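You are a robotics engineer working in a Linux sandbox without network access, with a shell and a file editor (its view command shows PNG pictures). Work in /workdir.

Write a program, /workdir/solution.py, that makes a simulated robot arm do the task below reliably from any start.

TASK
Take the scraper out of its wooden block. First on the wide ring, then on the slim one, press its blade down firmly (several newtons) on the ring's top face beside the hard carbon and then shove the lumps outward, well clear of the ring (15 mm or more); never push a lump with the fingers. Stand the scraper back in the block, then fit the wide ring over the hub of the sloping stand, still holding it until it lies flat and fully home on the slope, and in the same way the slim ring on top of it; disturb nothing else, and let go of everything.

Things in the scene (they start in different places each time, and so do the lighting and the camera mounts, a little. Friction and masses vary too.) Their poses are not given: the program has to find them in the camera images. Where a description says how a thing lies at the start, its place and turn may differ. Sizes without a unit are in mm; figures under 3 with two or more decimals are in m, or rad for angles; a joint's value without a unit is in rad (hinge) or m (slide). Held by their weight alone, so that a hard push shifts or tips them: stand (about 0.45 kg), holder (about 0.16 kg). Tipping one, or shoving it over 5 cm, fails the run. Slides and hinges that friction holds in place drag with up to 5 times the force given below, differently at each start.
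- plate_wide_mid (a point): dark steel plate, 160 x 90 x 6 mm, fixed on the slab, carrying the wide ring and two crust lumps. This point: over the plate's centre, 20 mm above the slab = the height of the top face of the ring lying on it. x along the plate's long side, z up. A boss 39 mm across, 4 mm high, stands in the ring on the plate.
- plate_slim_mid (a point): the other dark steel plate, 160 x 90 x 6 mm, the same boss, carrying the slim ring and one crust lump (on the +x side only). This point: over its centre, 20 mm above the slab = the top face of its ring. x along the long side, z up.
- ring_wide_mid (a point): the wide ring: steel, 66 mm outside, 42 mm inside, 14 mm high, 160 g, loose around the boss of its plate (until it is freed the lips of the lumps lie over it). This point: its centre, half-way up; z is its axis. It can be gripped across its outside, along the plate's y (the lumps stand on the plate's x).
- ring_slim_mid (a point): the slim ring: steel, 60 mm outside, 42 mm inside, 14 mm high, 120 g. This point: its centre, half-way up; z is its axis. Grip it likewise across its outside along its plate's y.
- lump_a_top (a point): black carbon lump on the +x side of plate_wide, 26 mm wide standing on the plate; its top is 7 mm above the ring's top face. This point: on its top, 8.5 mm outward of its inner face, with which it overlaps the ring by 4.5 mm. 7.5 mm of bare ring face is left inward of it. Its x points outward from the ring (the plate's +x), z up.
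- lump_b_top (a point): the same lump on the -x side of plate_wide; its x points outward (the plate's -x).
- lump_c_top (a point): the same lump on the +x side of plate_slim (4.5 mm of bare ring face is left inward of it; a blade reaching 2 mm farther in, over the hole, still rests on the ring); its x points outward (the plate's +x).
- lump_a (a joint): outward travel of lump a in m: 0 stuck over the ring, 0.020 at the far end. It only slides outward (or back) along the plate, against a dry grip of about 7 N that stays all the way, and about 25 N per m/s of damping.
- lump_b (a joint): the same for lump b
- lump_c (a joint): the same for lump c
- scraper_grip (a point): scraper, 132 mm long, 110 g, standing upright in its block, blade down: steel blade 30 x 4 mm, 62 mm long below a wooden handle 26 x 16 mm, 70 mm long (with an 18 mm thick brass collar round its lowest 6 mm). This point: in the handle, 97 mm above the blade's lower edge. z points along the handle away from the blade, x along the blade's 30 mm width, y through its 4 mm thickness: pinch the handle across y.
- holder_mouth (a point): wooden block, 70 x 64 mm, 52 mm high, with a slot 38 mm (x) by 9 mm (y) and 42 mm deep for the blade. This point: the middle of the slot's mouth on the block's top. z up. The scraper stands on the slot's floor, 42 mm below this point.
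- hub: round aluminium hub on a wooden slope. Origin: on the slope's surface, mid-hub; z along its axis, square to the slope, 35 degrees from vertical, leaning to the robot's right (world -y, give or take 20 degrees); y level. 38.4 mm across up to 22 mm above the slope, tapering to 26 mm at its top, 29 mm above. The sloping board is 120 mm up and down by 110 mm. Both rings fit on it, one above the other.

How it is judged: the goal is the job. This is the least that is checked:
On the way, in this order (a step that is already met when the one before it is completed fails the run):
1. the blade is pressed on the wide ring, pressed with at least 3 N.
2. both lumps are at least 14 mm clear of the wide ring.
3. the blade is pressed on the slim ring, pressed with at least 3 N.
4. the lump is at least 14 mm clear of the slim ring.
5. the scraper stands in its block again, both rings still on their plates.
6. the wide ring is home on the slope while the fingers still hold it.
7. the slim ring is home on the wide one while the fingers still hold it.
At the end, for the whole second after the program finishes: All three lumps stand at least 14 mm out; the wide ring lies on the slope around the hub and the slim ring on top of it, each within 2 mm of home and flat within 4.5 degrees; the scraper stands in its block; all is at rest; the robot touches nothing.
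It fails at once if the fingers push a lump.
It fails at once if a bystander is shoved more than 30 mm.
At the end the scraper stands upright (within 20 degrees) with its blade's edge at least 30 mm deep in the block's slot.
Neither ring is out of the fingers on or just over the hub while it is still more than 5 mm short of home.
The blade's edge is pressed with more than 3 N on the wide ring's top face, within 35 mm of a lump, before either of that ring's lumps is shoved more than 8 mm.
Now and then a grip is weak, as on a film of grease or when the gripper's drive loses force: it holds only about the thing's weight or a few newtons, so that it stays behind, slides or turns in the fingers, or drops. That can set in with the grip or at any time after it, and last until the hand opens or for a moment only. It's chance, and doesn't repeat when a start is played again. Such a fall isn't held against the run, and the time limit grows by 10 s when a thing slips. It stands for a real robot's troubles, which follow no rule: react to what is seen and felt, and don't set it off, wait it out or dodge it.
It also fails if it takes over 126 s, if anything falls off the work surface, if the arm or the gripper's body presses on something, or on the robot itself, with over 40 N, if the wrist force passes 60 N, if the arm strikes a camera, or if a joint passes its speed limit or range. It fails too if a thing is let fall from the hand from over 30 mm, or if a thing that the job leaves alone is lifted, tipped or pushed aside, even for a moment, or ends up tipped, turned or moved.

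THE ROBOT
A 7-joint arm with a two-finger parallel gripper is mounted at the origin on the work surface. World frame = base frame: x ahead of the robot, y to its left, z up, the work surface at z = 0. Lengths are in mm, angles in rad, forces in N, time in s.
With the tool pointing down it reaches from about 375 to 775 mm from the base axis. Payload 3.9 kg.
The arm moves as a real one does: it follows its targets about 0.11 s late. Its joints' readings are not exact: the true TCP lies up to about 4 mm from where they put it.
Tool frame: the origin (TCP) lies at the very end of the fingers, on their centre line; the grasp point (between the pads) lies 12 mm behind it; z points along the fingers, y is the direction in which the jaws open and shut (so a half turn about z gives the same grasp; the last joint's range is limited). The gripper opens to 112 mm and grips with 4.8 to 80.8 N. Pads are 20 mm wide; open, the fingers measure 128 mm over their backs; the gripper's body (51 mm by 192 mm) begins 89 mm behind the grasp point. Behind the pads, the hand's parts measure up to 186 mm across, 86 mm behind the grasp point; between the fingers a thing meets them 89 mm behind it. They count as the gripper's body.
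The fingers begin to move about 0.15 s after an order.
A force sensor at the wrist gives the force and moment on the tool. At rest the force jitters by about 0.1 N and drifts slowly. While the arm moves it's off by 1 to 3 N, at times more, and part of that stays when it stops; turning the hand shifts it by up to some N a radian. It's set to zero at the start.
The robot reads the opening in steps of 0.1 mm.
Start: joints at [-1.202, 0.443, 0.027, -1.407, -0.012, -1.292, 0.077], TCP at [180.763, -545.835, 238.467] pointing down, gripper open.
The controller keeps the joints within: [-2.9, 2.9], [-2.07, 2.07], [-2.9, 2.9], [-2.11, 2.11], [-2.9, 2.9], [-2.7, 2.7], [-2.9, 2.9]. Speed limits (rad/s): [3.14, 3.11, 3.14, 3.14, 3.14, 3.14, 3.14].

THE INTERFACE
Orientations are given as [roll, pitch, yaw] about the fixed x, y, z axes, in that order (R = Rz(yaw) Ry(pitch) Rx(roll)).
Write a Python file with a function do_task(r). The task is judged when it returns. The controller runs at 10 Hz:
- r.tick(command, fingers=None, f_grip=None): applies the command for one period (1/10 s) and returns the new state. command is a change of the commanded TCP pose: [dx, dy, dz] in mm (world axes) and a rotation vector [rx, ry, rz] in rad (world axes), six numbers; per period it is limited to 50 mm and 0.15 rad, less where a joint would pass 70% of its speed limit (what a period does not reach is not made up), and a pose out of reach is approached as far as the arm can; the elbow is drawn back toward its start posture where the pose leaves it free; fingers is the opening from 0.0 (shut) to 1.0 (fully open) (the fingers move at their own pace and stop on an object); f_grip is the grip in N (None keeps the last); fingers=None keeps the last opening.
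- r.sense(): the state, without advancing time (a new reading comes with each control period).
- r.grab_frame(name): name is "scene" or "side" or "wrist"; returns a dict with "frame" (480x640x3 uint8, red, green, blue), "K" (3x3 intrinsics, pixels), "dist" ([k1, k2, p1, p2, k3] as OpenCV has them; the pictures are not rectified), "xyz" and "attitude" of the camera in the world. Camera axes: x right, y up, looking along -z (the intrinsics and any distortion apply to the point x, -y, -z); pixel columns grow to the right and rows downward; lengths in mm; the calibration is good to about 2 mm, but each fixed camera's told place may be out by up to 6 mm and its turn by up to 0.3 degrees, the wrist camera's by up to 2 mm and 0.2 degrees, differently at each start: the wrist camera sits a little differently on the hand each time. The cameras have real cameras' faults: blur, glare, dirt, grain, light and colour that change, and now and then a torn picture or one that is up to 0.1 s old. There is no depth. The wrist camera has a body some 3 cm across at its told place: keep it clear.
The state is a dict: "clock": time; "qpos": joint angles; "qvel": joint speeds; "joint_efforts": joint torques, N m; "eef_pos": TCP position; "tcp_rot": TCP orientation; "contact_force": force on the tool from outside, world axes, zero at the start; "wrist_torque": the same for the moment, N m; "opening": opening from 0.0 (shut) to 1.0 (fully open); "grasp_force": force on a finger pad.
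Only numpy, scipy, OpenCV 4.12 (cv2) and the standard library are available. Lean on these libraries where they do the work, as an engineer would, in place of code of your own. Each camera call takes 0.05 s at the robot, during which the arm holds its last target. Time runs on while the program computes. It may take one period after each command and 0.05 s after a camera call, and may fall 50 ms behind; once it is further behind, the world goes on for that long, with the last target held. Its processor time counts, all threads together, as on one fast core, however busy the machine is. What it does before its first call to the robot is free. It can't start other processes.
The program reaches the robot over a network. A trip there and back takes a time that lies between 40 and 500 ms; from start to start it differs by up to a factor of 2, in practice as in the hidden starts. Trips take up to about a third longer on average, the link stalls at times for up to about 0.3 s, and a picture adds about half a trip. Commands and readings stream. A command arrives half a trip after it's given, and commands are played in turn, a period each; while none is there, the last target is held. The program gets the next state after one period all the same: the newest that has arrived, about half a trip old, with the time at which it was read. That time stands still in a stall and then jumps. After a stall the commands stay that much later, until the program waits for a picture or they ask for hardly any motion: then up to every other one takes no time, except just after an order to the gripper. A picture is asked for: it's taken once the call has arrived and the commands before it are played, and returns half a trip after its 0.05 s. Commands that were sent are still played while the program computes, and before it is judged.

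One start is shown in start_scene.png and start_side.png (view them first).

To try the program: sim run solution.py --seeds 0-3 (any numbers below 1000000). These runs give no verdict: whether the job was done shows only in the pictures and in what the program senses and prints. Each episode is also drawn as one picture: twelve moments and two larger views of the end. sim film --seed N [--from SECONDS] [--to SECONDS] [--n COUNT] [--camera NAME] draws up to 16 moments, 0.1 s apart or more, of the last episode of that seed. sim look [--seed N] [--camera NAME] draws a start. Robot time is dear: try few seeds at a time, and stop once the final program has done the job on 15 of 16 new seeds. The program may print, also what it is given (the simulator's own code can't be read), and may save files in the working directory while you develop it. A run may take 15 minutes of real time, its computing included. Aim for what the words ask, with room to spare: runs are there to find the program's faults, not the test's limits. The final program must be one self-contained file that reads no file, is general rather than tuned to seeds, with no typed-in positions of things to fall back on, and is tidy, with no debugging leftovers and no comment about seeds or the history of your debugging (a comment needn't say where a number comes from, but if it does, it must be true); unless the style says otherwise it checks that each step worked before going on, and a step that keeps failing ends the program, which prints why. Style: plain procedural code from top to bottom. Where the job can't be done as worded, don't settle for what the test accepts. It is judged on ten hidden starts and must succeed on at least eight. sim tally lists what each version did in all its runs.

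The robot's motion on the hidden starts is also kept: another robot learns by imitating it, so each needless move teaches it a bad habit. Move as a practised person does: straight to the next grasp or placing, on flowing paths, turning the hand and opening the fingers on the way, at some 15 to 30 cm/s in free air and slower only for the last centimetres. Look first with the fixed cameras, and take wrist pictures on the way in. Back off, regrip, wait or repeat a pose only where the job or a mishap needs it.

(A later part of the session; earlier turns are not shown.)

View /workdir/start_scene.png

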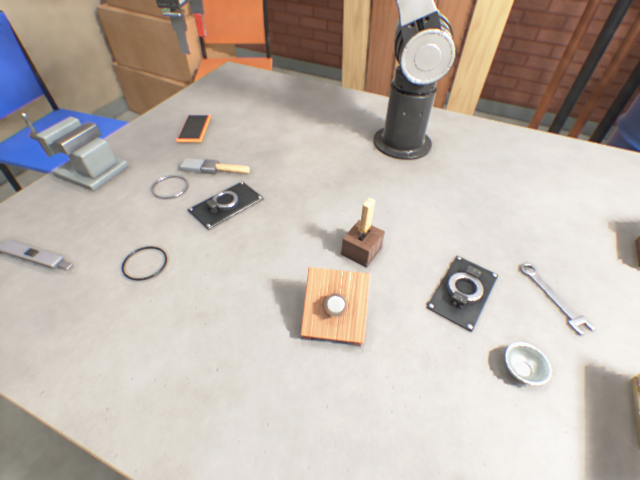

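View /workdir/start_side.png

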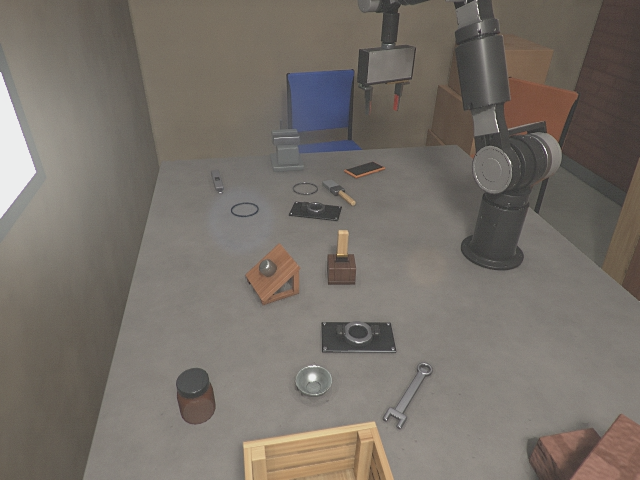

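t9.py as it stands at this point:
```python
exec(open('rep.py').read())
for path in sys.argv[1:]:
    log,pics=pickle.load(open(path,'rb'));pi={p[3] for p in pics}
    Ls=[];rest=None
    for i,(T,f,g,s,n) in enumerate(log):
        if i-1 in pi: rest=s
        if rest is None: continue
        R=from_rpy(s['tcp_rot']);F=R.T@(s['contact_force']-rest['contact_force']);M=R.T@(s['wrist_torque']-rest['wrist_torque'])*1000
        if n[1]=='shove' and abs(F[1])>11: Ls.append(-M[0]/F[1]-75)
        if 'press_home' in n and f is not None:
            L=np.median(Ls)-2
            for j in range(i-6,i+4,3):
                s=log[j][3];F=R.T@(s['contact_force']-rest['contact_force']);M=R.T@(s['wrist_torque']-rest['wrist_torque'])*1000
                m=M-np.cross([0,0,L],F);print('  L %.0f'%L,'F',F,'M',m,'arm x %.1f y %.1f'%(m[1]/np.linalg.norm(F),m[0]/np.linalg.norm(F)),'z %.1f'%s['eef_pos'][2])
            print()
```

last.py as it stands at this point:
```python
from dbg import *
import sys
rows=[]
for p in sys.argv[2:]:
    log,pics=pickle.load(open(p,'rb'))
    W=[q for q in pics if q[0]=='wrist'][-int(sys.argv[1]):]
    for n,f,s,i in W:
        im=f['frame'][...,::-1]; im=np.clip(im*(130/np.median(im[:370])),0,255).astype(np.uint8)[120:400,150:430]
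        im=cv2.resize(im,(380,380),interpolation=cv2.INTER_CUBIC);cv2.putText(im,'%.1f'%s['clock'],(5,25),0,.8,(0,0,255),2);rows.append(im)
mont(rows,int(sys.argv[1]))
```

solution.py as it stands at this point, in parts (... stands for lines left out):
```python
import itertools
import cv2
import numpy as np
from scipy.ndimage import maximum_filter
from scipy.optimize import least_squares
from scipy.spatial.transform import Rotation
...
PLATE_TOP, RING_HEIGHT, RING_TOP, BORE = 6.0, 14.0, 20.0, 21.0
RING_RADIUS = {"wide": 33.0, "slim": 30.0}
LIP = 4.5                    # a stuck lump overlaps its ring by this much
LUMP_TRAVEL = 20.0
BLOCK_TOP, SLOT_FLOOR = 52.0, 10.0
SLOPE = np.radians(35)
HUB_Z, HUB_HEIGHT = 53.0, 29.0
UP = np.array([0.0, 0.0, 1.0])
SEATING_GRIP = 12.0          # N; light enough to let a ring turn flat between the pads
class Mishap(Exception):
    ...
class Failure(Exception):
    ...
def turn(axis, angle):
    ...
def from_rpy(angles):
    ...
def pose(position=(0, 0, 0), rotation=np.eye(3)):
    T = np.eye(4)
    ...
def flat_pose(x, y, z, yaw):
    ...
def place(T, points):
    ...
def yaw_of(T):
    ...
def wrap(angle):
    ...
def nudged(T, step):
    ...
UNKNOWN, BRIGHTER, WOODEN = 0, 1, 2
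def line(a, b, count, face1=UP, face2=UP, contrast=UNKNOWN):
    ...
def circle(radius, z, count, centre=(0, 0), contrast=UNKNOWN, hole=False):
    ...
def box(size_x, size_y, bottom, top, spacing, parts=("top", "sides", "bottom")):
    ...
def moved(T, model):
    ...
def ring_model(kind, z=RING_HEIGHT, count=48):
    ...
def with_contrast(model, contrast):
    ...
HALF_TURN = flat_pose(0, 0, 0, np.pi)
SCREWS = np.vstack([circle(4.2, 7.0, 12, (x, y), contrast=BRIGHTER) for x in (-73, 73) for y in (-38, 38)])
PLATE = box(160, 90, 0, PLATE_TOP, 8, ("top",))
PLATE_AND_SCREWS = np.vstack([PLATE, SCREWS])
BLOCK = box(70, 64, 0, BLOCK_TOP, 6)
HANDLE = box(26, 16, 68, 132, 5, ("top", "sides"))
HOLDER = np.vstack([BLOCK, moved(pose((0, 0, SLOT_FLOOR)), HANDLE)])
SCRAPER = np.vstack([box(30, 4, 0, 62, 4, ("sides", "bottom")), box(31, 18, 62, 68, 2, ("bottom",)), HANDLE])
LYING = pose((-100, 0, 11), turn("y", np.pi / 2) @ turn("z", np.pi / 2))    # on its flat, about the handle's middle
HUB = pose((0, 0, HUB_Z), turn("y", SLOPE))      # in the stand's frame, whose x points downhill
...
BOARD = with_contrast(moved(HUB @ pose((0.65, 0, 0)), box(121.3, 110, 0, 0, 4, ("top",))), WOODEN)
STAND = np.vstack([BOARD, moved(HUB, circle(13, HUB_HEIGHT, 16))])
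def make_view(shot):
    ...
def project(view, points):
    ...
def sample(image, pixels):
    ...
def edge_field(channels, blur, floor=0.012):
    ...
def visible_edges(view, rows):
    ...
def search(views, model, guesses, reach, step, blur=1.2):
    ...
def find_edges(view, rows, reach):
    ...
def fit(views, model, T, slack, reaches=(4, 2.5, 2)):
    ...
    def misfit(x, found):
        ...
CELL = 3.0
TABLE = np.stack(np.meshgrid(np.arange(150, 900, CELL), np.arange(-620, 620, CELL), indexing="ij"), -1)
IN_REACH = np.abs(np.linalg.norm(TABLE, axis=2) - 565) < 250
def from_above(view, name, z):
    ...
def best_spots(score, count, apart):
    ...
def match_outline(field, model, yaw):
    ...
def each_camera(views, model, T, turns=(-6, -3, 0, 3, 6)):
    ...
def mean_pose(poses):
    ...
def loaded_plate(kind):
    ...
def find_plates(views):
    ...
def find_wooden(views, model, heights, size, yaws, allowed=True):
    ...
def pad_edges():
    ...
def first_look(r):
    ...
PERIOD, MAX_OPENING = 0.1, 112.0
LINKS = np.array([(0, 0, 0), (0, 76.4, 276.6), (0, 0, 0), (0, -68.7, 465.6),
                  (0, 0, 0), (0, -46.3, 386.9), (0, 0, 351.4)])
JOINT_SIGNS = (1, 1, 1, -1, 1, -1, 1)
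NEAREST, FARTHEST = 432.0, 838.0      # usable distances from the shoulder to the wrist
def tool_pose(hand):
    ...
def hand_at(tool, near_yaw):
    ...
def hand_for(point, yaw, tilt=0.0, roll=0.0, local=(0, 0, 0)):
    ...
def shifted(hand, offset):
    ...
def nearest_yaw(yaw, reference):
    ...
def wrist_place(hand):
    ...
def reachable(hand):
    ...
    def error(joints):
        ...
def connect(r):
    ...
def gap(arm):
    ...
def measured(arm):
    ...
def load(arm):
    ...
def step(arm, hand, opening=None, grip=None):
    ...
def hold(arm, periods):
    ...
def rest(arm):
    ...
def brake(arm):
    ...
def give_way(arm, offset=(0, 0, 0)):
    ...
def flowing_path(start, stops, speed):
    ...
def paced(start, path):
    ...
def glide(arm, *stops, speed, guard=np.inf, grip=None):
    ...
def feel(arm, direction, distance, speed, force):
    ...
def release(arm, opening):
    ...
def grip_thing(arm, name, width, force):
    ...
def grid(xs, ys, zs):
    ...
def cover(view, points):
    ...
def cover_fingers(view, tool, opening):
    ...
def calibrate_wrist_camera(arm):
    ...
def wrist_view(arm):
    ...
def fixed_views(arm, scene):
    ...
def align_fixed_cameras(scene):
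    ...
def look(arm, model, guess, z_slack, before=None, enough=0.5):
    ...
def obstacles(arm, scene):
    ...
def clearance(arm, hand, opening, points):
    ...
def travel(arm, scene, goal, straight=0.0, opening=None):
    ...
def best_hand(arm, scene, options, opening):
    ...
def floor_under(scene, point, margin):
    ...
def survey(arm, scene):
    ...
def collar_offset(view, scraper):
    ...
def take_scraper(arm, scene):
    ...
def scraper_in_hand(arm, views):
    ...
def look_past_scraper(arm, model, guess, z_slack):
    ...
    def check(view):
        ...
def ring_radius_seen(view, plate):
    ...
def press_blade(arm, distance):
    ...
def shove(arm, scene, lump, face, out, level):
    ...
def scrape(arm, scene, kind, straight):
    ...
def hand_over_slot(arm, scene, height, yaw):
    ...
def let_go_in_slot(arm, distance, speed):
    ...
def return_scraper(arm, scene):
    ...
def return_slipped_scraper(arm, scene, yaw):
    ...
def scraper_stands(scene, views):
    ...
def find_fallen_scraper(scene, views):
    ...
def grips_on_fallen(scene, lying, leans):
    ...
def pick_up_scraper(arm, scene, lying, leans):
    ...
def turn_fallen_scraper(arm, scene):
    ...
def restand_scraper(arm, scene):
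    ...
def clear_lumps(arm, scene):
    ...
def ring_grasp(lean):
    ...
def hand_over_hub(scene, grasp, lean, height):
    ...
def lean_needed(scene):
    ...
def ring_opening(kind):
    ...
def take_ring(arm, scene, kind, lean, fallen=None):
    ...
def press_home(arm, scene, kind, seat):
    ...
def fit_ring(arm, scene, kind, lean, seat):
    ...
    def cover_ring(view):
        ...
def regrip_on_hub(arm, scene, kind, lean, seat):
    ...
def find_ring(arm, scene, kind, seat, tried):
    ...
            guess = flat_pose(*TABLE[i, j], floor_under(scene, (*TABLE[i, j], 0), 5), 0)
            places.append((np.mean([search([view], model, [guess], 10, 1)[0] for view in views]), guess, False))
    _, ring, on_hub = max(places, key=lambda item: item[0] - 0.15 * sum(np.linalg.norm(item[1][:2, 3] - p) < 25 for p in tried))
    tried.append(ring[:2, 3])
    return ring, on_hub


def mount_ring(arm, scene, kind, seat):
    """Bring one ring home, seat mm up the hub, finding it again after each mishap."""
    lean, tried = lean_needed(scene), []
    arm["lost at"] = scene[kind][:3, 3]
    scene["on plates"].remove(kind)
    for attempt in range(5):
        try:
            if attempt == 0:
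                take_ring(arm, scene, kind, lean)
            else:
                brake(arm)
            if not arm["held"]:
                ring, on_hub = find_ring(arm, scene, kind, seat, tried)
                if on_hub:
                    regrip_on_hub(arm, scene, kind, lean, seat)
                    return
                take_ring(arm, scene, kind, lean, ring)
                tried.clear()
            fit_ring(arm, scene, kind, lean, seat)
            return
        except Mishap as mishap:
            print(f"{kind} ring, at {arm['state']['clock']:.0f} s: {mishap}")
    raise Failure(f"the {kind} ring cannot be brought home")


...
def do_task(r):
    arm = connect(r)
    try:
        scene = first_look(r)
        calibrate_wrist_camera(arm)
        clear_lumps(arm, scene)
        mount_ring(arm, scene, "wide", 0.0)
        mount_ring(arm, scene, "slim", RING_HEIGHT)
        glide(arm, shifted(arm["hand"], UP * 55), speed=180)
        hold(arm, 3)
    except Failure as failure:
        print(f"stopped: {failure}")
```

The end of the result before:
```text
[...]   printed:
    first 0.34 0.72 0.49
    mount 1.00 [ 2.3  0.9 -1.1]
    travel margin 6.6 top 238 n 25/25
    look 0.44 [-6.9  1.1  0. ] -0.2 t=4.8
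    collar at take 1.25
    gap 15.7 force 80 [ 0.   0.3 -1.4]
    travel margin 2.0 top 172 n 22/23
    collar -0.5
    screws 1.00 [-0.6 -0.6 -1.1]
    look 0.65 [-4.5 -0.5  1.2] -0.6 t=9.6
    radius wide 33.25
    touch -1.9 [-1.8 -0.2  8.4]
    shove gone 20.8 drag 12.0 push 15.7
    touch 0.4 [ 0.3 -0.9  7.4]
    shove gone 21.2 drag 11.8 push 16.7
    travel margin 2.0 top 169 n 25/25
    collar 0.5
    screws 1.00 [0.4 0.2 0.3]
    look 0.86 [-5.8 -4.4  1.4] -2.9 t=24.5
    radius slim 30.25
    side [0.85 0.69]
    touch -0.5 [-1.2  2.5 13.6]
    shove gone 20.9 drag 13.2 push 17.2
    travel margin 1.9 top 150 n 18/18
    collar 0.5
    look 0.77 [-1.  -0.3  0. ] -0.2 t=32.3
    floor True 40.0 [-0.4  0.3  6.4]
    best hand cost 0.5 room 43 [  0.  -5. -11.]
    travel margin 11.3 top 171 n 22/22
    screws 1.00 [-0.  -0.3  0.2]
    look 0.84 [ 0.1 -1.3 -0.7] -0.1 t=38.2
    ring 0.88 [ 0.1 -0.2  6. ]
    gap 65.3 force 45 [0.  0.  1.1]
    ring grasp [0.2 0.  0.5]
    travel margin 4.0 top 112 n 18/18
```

```bash
cd /workdir && cat > t11.py <<'E'
import pickle,sys,glob,numpy as np
for path in sorted(glob.glob('runs/*.pkl')):
    log,pics=pickle.load(open(path,'rb'));last=None;o=[]
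    for T,f,g,s,n in log:
        if 'mount_ring' in n and ('fit_ring' in n):
            k=(round(s['opening']*112,1),round(s['grasp_force']))
            if last is None or abs(k[0]-last[0])>.25 or abs(k[1]-last[1])>3: o.append('%.1f:%s %.1f/%d'%(s['clock'],n[1][:4],*k));last=k
    print(path,' | '.join(o))
E
python t11.py; python t9.py runs/r23803908778.pkl runs/r23806750475.pkl runs/r23813274027.pkl runs/r23881883744.pkl runs/r23900979088.pkl; python last.py 1 runs/r23803908778.pkl >/dev/null;  sed -n 300,340p out.txt
```

```text
runs/r22457352080.pkl 
runs/r22694478043.pkl 
runs/r23120376405.pkl 42.1:trav 65.5/45 | 45.8:glid 66.1/20 | 46.0:glid 65.2/20 | 48.2:hold 72.8/0 | 53.1:trav 57.7/43 | 56.4:glid 58.4/19 | 58.2:hold 65.2/0
runs/r23124433729.pkl 45.0:trav 64.8/45 | 48.2:glid 65.6/20 | 51.1:hold 65.7/12 | 51.1:hold 73.2/0 | 56.6:trav 58.0/26 | 56.7:trav 58.1/20 | 63.8:hold 59.0/0 | 63.9:hold 67.7/0
runs/r23148063898.pkl 43.0:trav 64.9/45 | 45.9:glid 65.7/20 | 46.1:glid 64.3/19 | 48.6:hold 71.9/0 | 53.4:trav 58.4/45 | 54.0:trav 57.6/10 | 54.1:trav 35.7/0 | 63.1:trav 58.1/45 | 66.2:glid 58.4/20 | 68.6:hold 66.1/0
runs/r23461761288.pkl 94.0:trav 65.6/45 | 97.8:glid 66.1/20 | 99.4:hold 66.4/12 | 100.5:hold 69.9/0 | 100.6:hold 81.0/0 | 105.7:trav 57.6/45 | 109.6:glid 58.0/20 | 110.8:feel 58.1/12 | 112.2:hold 62.4/0 | 112.3:hold 71.8/0
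runs/r23586004070.pkl 64.0:trav 65.6/37 | 64.5:trav 64.3/45 | 65.6:trav 65.3/4 | 65.8:trav 70.3/0 | 65.8:trav 70.8/0 | 66.0:trav 68.9/0 | 66.0:trav 60.4/0 | 66.2:trav 47.3/0 | 76.5:trav 64.9/45 | 79.4:glid 65.2/20 | 79.5:glid 65.6/20 | 81.1:feel 65.9/12 | 82.7:hold 75.5/0 | 87.5:trav 59.3/45 | 90.8:glid 59.8/20 | 91.9:feel 60.1/12 | 94.1:hold 65.2/0 | 94.2:hold 75.4/0
runs/r23801044592.pkl 41.9:trav 65.6/45 | 44.4:glid 66.3/20 | 45.0:glid 63.9/20
runs/r23803908778.pkl 41.7:trav 65.2/45 | 44.6:glid 65.7/20 | 46.2:feel 66.0/12 | 48.6:hold 70.2/0 | 48.7:hold 81.3/0 | 53.2:trav 58.9/45 | 56.0:glid 59.3/20 | 57.1:feel 59.6/12 | 59.8:hold 64.7/0 | 59.9:hold 75.1/0
runs/r23806750475.pkl 45.4:trav 65.6/45 | 49.1:glid 66.0/20 | 50.7:feel 66.3/12 | 52.8:hold 69.1/0 | 52.9:hold 80.5/0 | 57.6:trav 58.6/45 | 60.6:glid 59.2/20 | 61.8:feel 59.6/12 | 63.4:hold 62.3/0 | 63.5:hold 72.0/0
runs/r23813274027.pkl 41.6:trav 63.9/45 | 44.9:glid 64.3/20 | 46.5:feel 64.5/12 | 47.2:feel 64.1/12 | 48.1:hold 64.7/0 | 48.3:hold 74.7/0 | 53.0:trav 58.0/45 | 56.3:glid 58.5/20 | 57.4:feel 58.8/12 | 58.5:feel 58.1/12 | 60.6:hold 58.8/4 | 60.7:hold 72.8/0
runs/r23881883744.pkl 44.7:trav 63.5/45 | 49.3:glid 63.9/20 | 50.9:feel 64.1/12 | 52.2:hold 69.2/0 | 52.4:hold 80.9/0 | 57.0:trav 58.2/45 | 60.2:glid 58.8/20 | 61.4:feel 59.0/12 | 63.3:hold 64.0/0 | 63.4:hold 72.6/0
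runs/r23900979088.pkl 40.0:trav 65.3/45 | 42.6:glid 66.0/20 | 44.2:feel 66.3/12 | 45.2:hold 67.6/0 | 45.3:hold 76.8/0 | 50.0:trav 58.2/9 | 50.5:trav 34.0/0 | 58.7:trav 57.8/45 | 61.7:glid 58.2/20 | 62.8:hold 58.4/12 | 63.4:hold 58.5/5 | 63.5:hold 68.9/0
  L 230 F [-0.44 -0.2  -7.09] M [-203.39  -41.5    31.83] arm x -5.8 y -28.6 z 58.7
  L 230 F [-0.44 -0.06 -7.62] M [-95.45 -84.82  14.73] arm x -11.1 y -12.5 z 58.1
  L 230 F [-0.75 -0.25 -9.27] M [-106.56  -42.1    19.36] arm x -4.5 y -11.5 z 58.2
  L 230 F [-0.79 -0.24 -9.35] M [-100.37  -31.09    4.17] arm x -3.3 y -10.7 z 58.1

  L 230 F [-0.67 -0.21 -8.4 ] M [-167.93   17.01    8.25] arm x 2.0 y -19.9 z 70.6
  L 230 F [-0.75 -0.09 -8.64] M [-86.38  20.19  -7.71] arm x 2.3 y -10.0 z 70.1
  L 230 F [ -0.93  -0.11 -10.34] M [-72.42  45.09  -7.07] arm x 4.3 y -7.0 z 70.0
  L 230 F [ -0.95  -0.19 -10.48] M [-94.53  50.79  -0.85] arm x 4.8 y -9.0 z 70.1

  L 231 F [ 0.66 -0.09 -0.31] M [   1.22 -104.39   14.16] arm x -141.5 y 1.7 z 58.9
  L 231 F [  0.65  -0.83 -10.13] M [-259.75 -128.93  -10.78] arm x -12.7 y -25.5 z 58.1
  L 231 F [  0.98  -0.67 -13.33] M [-176.35 -110.56  -12.16] arm x -8.3 y -13.2 z 57.9
  L 231 F [ 0.55 -0.3  -2.17] M [ -78.95 -180.3     2.34] arm x -79.8 y -34.9 z 57.6

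  L 231 F [ 0.07 -0.12 -0.2 ] M [53.92 55.49  4.48] arm x 228.3 y 221.8 z 72.2
  L 231 F [ 0.53 -0.44 -7.25] M [ 46.8    9.99 -15.62] arm x 1.4 y 6.4 z 71.8
  L 231 F [ 0.67 -0.67 -9.05] M [50.9  23.42 -7.01] arm x 2.6 y 5.6 z 71.8
  L 231 F [ 0.19  0.16 -0.69] M [ 41.08 -91.41  -5.06] arm x -124.4 y 55.9 z 71.6

  L 235 F [ 0.64 -0.22 -3.11] M [-77.65  42.94  -3.78] arm x 13.5 y -24.4 z 60.8
  L 235 F [ 2.14 -0.29 -8.74] M [-131.06   -9.85  -40.56] arm x -1.1 y -14.6 z 60.6
  L 235 F [ 1.95 -0.05 -9.16] M [-33.16   4.25  -4.81] arm x 0.5 y -3.5 z 60.3
  L 235 F [ 1.69 -0.17 -4.03] M [ -88.88 -215.19  -19.82] arm x -49.2 y -20.3 z 60.1

  L 235 F [ 0.4  -0.21 -3.67] M [ 62.08 -40.28  30.82] arm x -10.9 y 16.8 z 67.7
  L 235 F [ 1.99  0.23 -7.3 ] M [172.98 -81.56  74.11] arm x -10.8 y 22.8 z 67.1
  L 235 F [ 2.52  0.02 -9.29] M [223.29 -59.21  78.78] arm x -6.2 y 23.2 z 66.8
  L 235 F [ 2.62  0.02 -9.35] M [207.4  -91.71  97.25] arm x -9.4 y 21.4 z 66.8

  L 237 F [ 1.42 -0.23 -2.36] M [ 14.48 -92.72 -41.83] arm x -33.5 y 5.2 z 61.4
  L 237 F [ 2.38 -0.8  -8.46] M [-210.43 -158.88  -77.38] arm x -18.0 y -23.8 z 61.2
  L 237 F [  2.74  -0.98 -11.49] M [-276.39  -84.88  -89.45] arm x -7.2 y -23.3 z 61.0
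  L 237 F [  3.    -0.96 -11.68] M [-287.22 -140.84  -91.76] arm x -11.6 y -23.8 z 61.0

  L 237 F [ 0.9   0.06 -3.06] M [-38.07 -83.59 -41.54] arm x -26.2 y -11.9 z 71.4
  L 237 F [ 2.43 -0.36 -8.43] M [-210.55 -133.41  -77.98] arm x -15.2 y -24.0 z 71.2
  L 237 F [  3.31  -0.47 -11.28] M [-260.99 -185.2   -99.88] arm x -15.7 y -22.2 z 71.0
  L 237 F [  3.37  -0.45 -11.46] M [-250.43 -167.58  -83.51] arm x -14.0 y -20.9 z 71.0

  L 228 F [-0.36 -0.16 -0.2 ] M [-30.29  84.09  -8.91] arm x 191.4 y -68.9 z 59.7
  L 228 F [-1.04 -0.98 -9.69] M [46.03 64.87 20.46] arm x 6.6 y 4.7 z 59.5
  L 228 F [ -1.57  -0.97 -10.98] M [129.27  63.16  -4.5 ] arm x 5.7 y 11.6 z 59.5
  L 228 F [-0.85 -0.26 -1.26] M [-68.15  43.71  -8.46] arm x 28.4 y -44.3 z 59.4

  L 228 F [-0.1   0.11 -0.14] M [15.18 29.41 -1.02] arm x 144.5 y 74.6 z 74.2
  L 228 F [ 0.26 -0.38 -6.32] M [-146.4   -62.17    9.23] arm x -9.8 y -23.1 z 71.7
  L 228 F [ 0.96 -0.15 -3.9 ] M [-60.35 -50.1  -26.64] arm x -12.5 y -15.0 z 71.8
  L 228 F [ 1.92 -0.02 -0.54] M [ -0.34 -81.35  -2.58] arm x -40.7 y -0.2 z 71.9

    travel margin 4.0 top 112 n 18/18
    look 0.71 [-3.2  6.6 -0.3] 0.5 t=42.3
    seat True 5.1 [ 4.6  2.6 11. ] 12
    best hand cost 2.2 room 41 [  0.  -5. -65.]
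    travel margin 8.5 top 122 n 22/22
    screws 1.00 [-0.2 -0.1 -1. ]
    look 0.71 [ 0.  -1.4 -0.3] -0.1 t=48.1
    ring 0.89 [ 1.4 -0.1  6. ]
    gap 58.9 force 45 [-0.   0.7  2.3]
    ring grasp [-0.4  0.   0.4]
    travel margin 4.0 top 131 n 24/24
    slim ring, at 51 s: it slipped out of the fingers
    travel margin 74.7 top 185 n 8/8
    block now 0.52 was 0.52 [ 1.5 -0.2  0. ]
    ring places [(np.float64(0.21), [600.0, -82.0, 64.0]), (np.float64(0.68), [381.0, -281.0, 7.0]), (np.float64(0.45), [639.0, -338.0, 0.0]), (np.float64(0.27), [570.0, 409.0, 0.0]), (np.float64(0.3), [564.0, -107.0, 0.0]), (np.float64(0.28), [357.0, -461.0, 0.0]), (np.float64(0.28), [339.0, -428.0, 0.0])]
    best hand cost 1.1 room 17 [  0.  -5. -30.]
    travel margin 36.9 top 185 n 11/11
    look 0.90 [ 0.8 -1.1  0. ] -12.9 t=54.8
    gap 57.8 force 45 [3.1 2.2 1.8]
    ring grasp [0.4 0.  0.2]
    travel margin 4.0 top 131 n 22/22
    look 0.75 [-0.7 -0.  -0. ] -0.3 t=61.4
    seat True 6.0 [3.2 1.4 5.2] 12
    saved runs/r23900979088.pkl clock 65.3
seed 6 drawn, picture: /workdir/pics/film_35_6.png
seed 7 drawn, picture: /workdir/pics/film_35_7.png
seed 8 drawn, picture: /workdir/pics/film_35_8.png
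seed 9 drawn, picture: /workdir/pics/film_35_9.png
seed 10 drawn, picture: /workdir/pics/film_35_10.png
seed 11 drawn, picture: /workdir/pics/film_35_11.png
6 run
```

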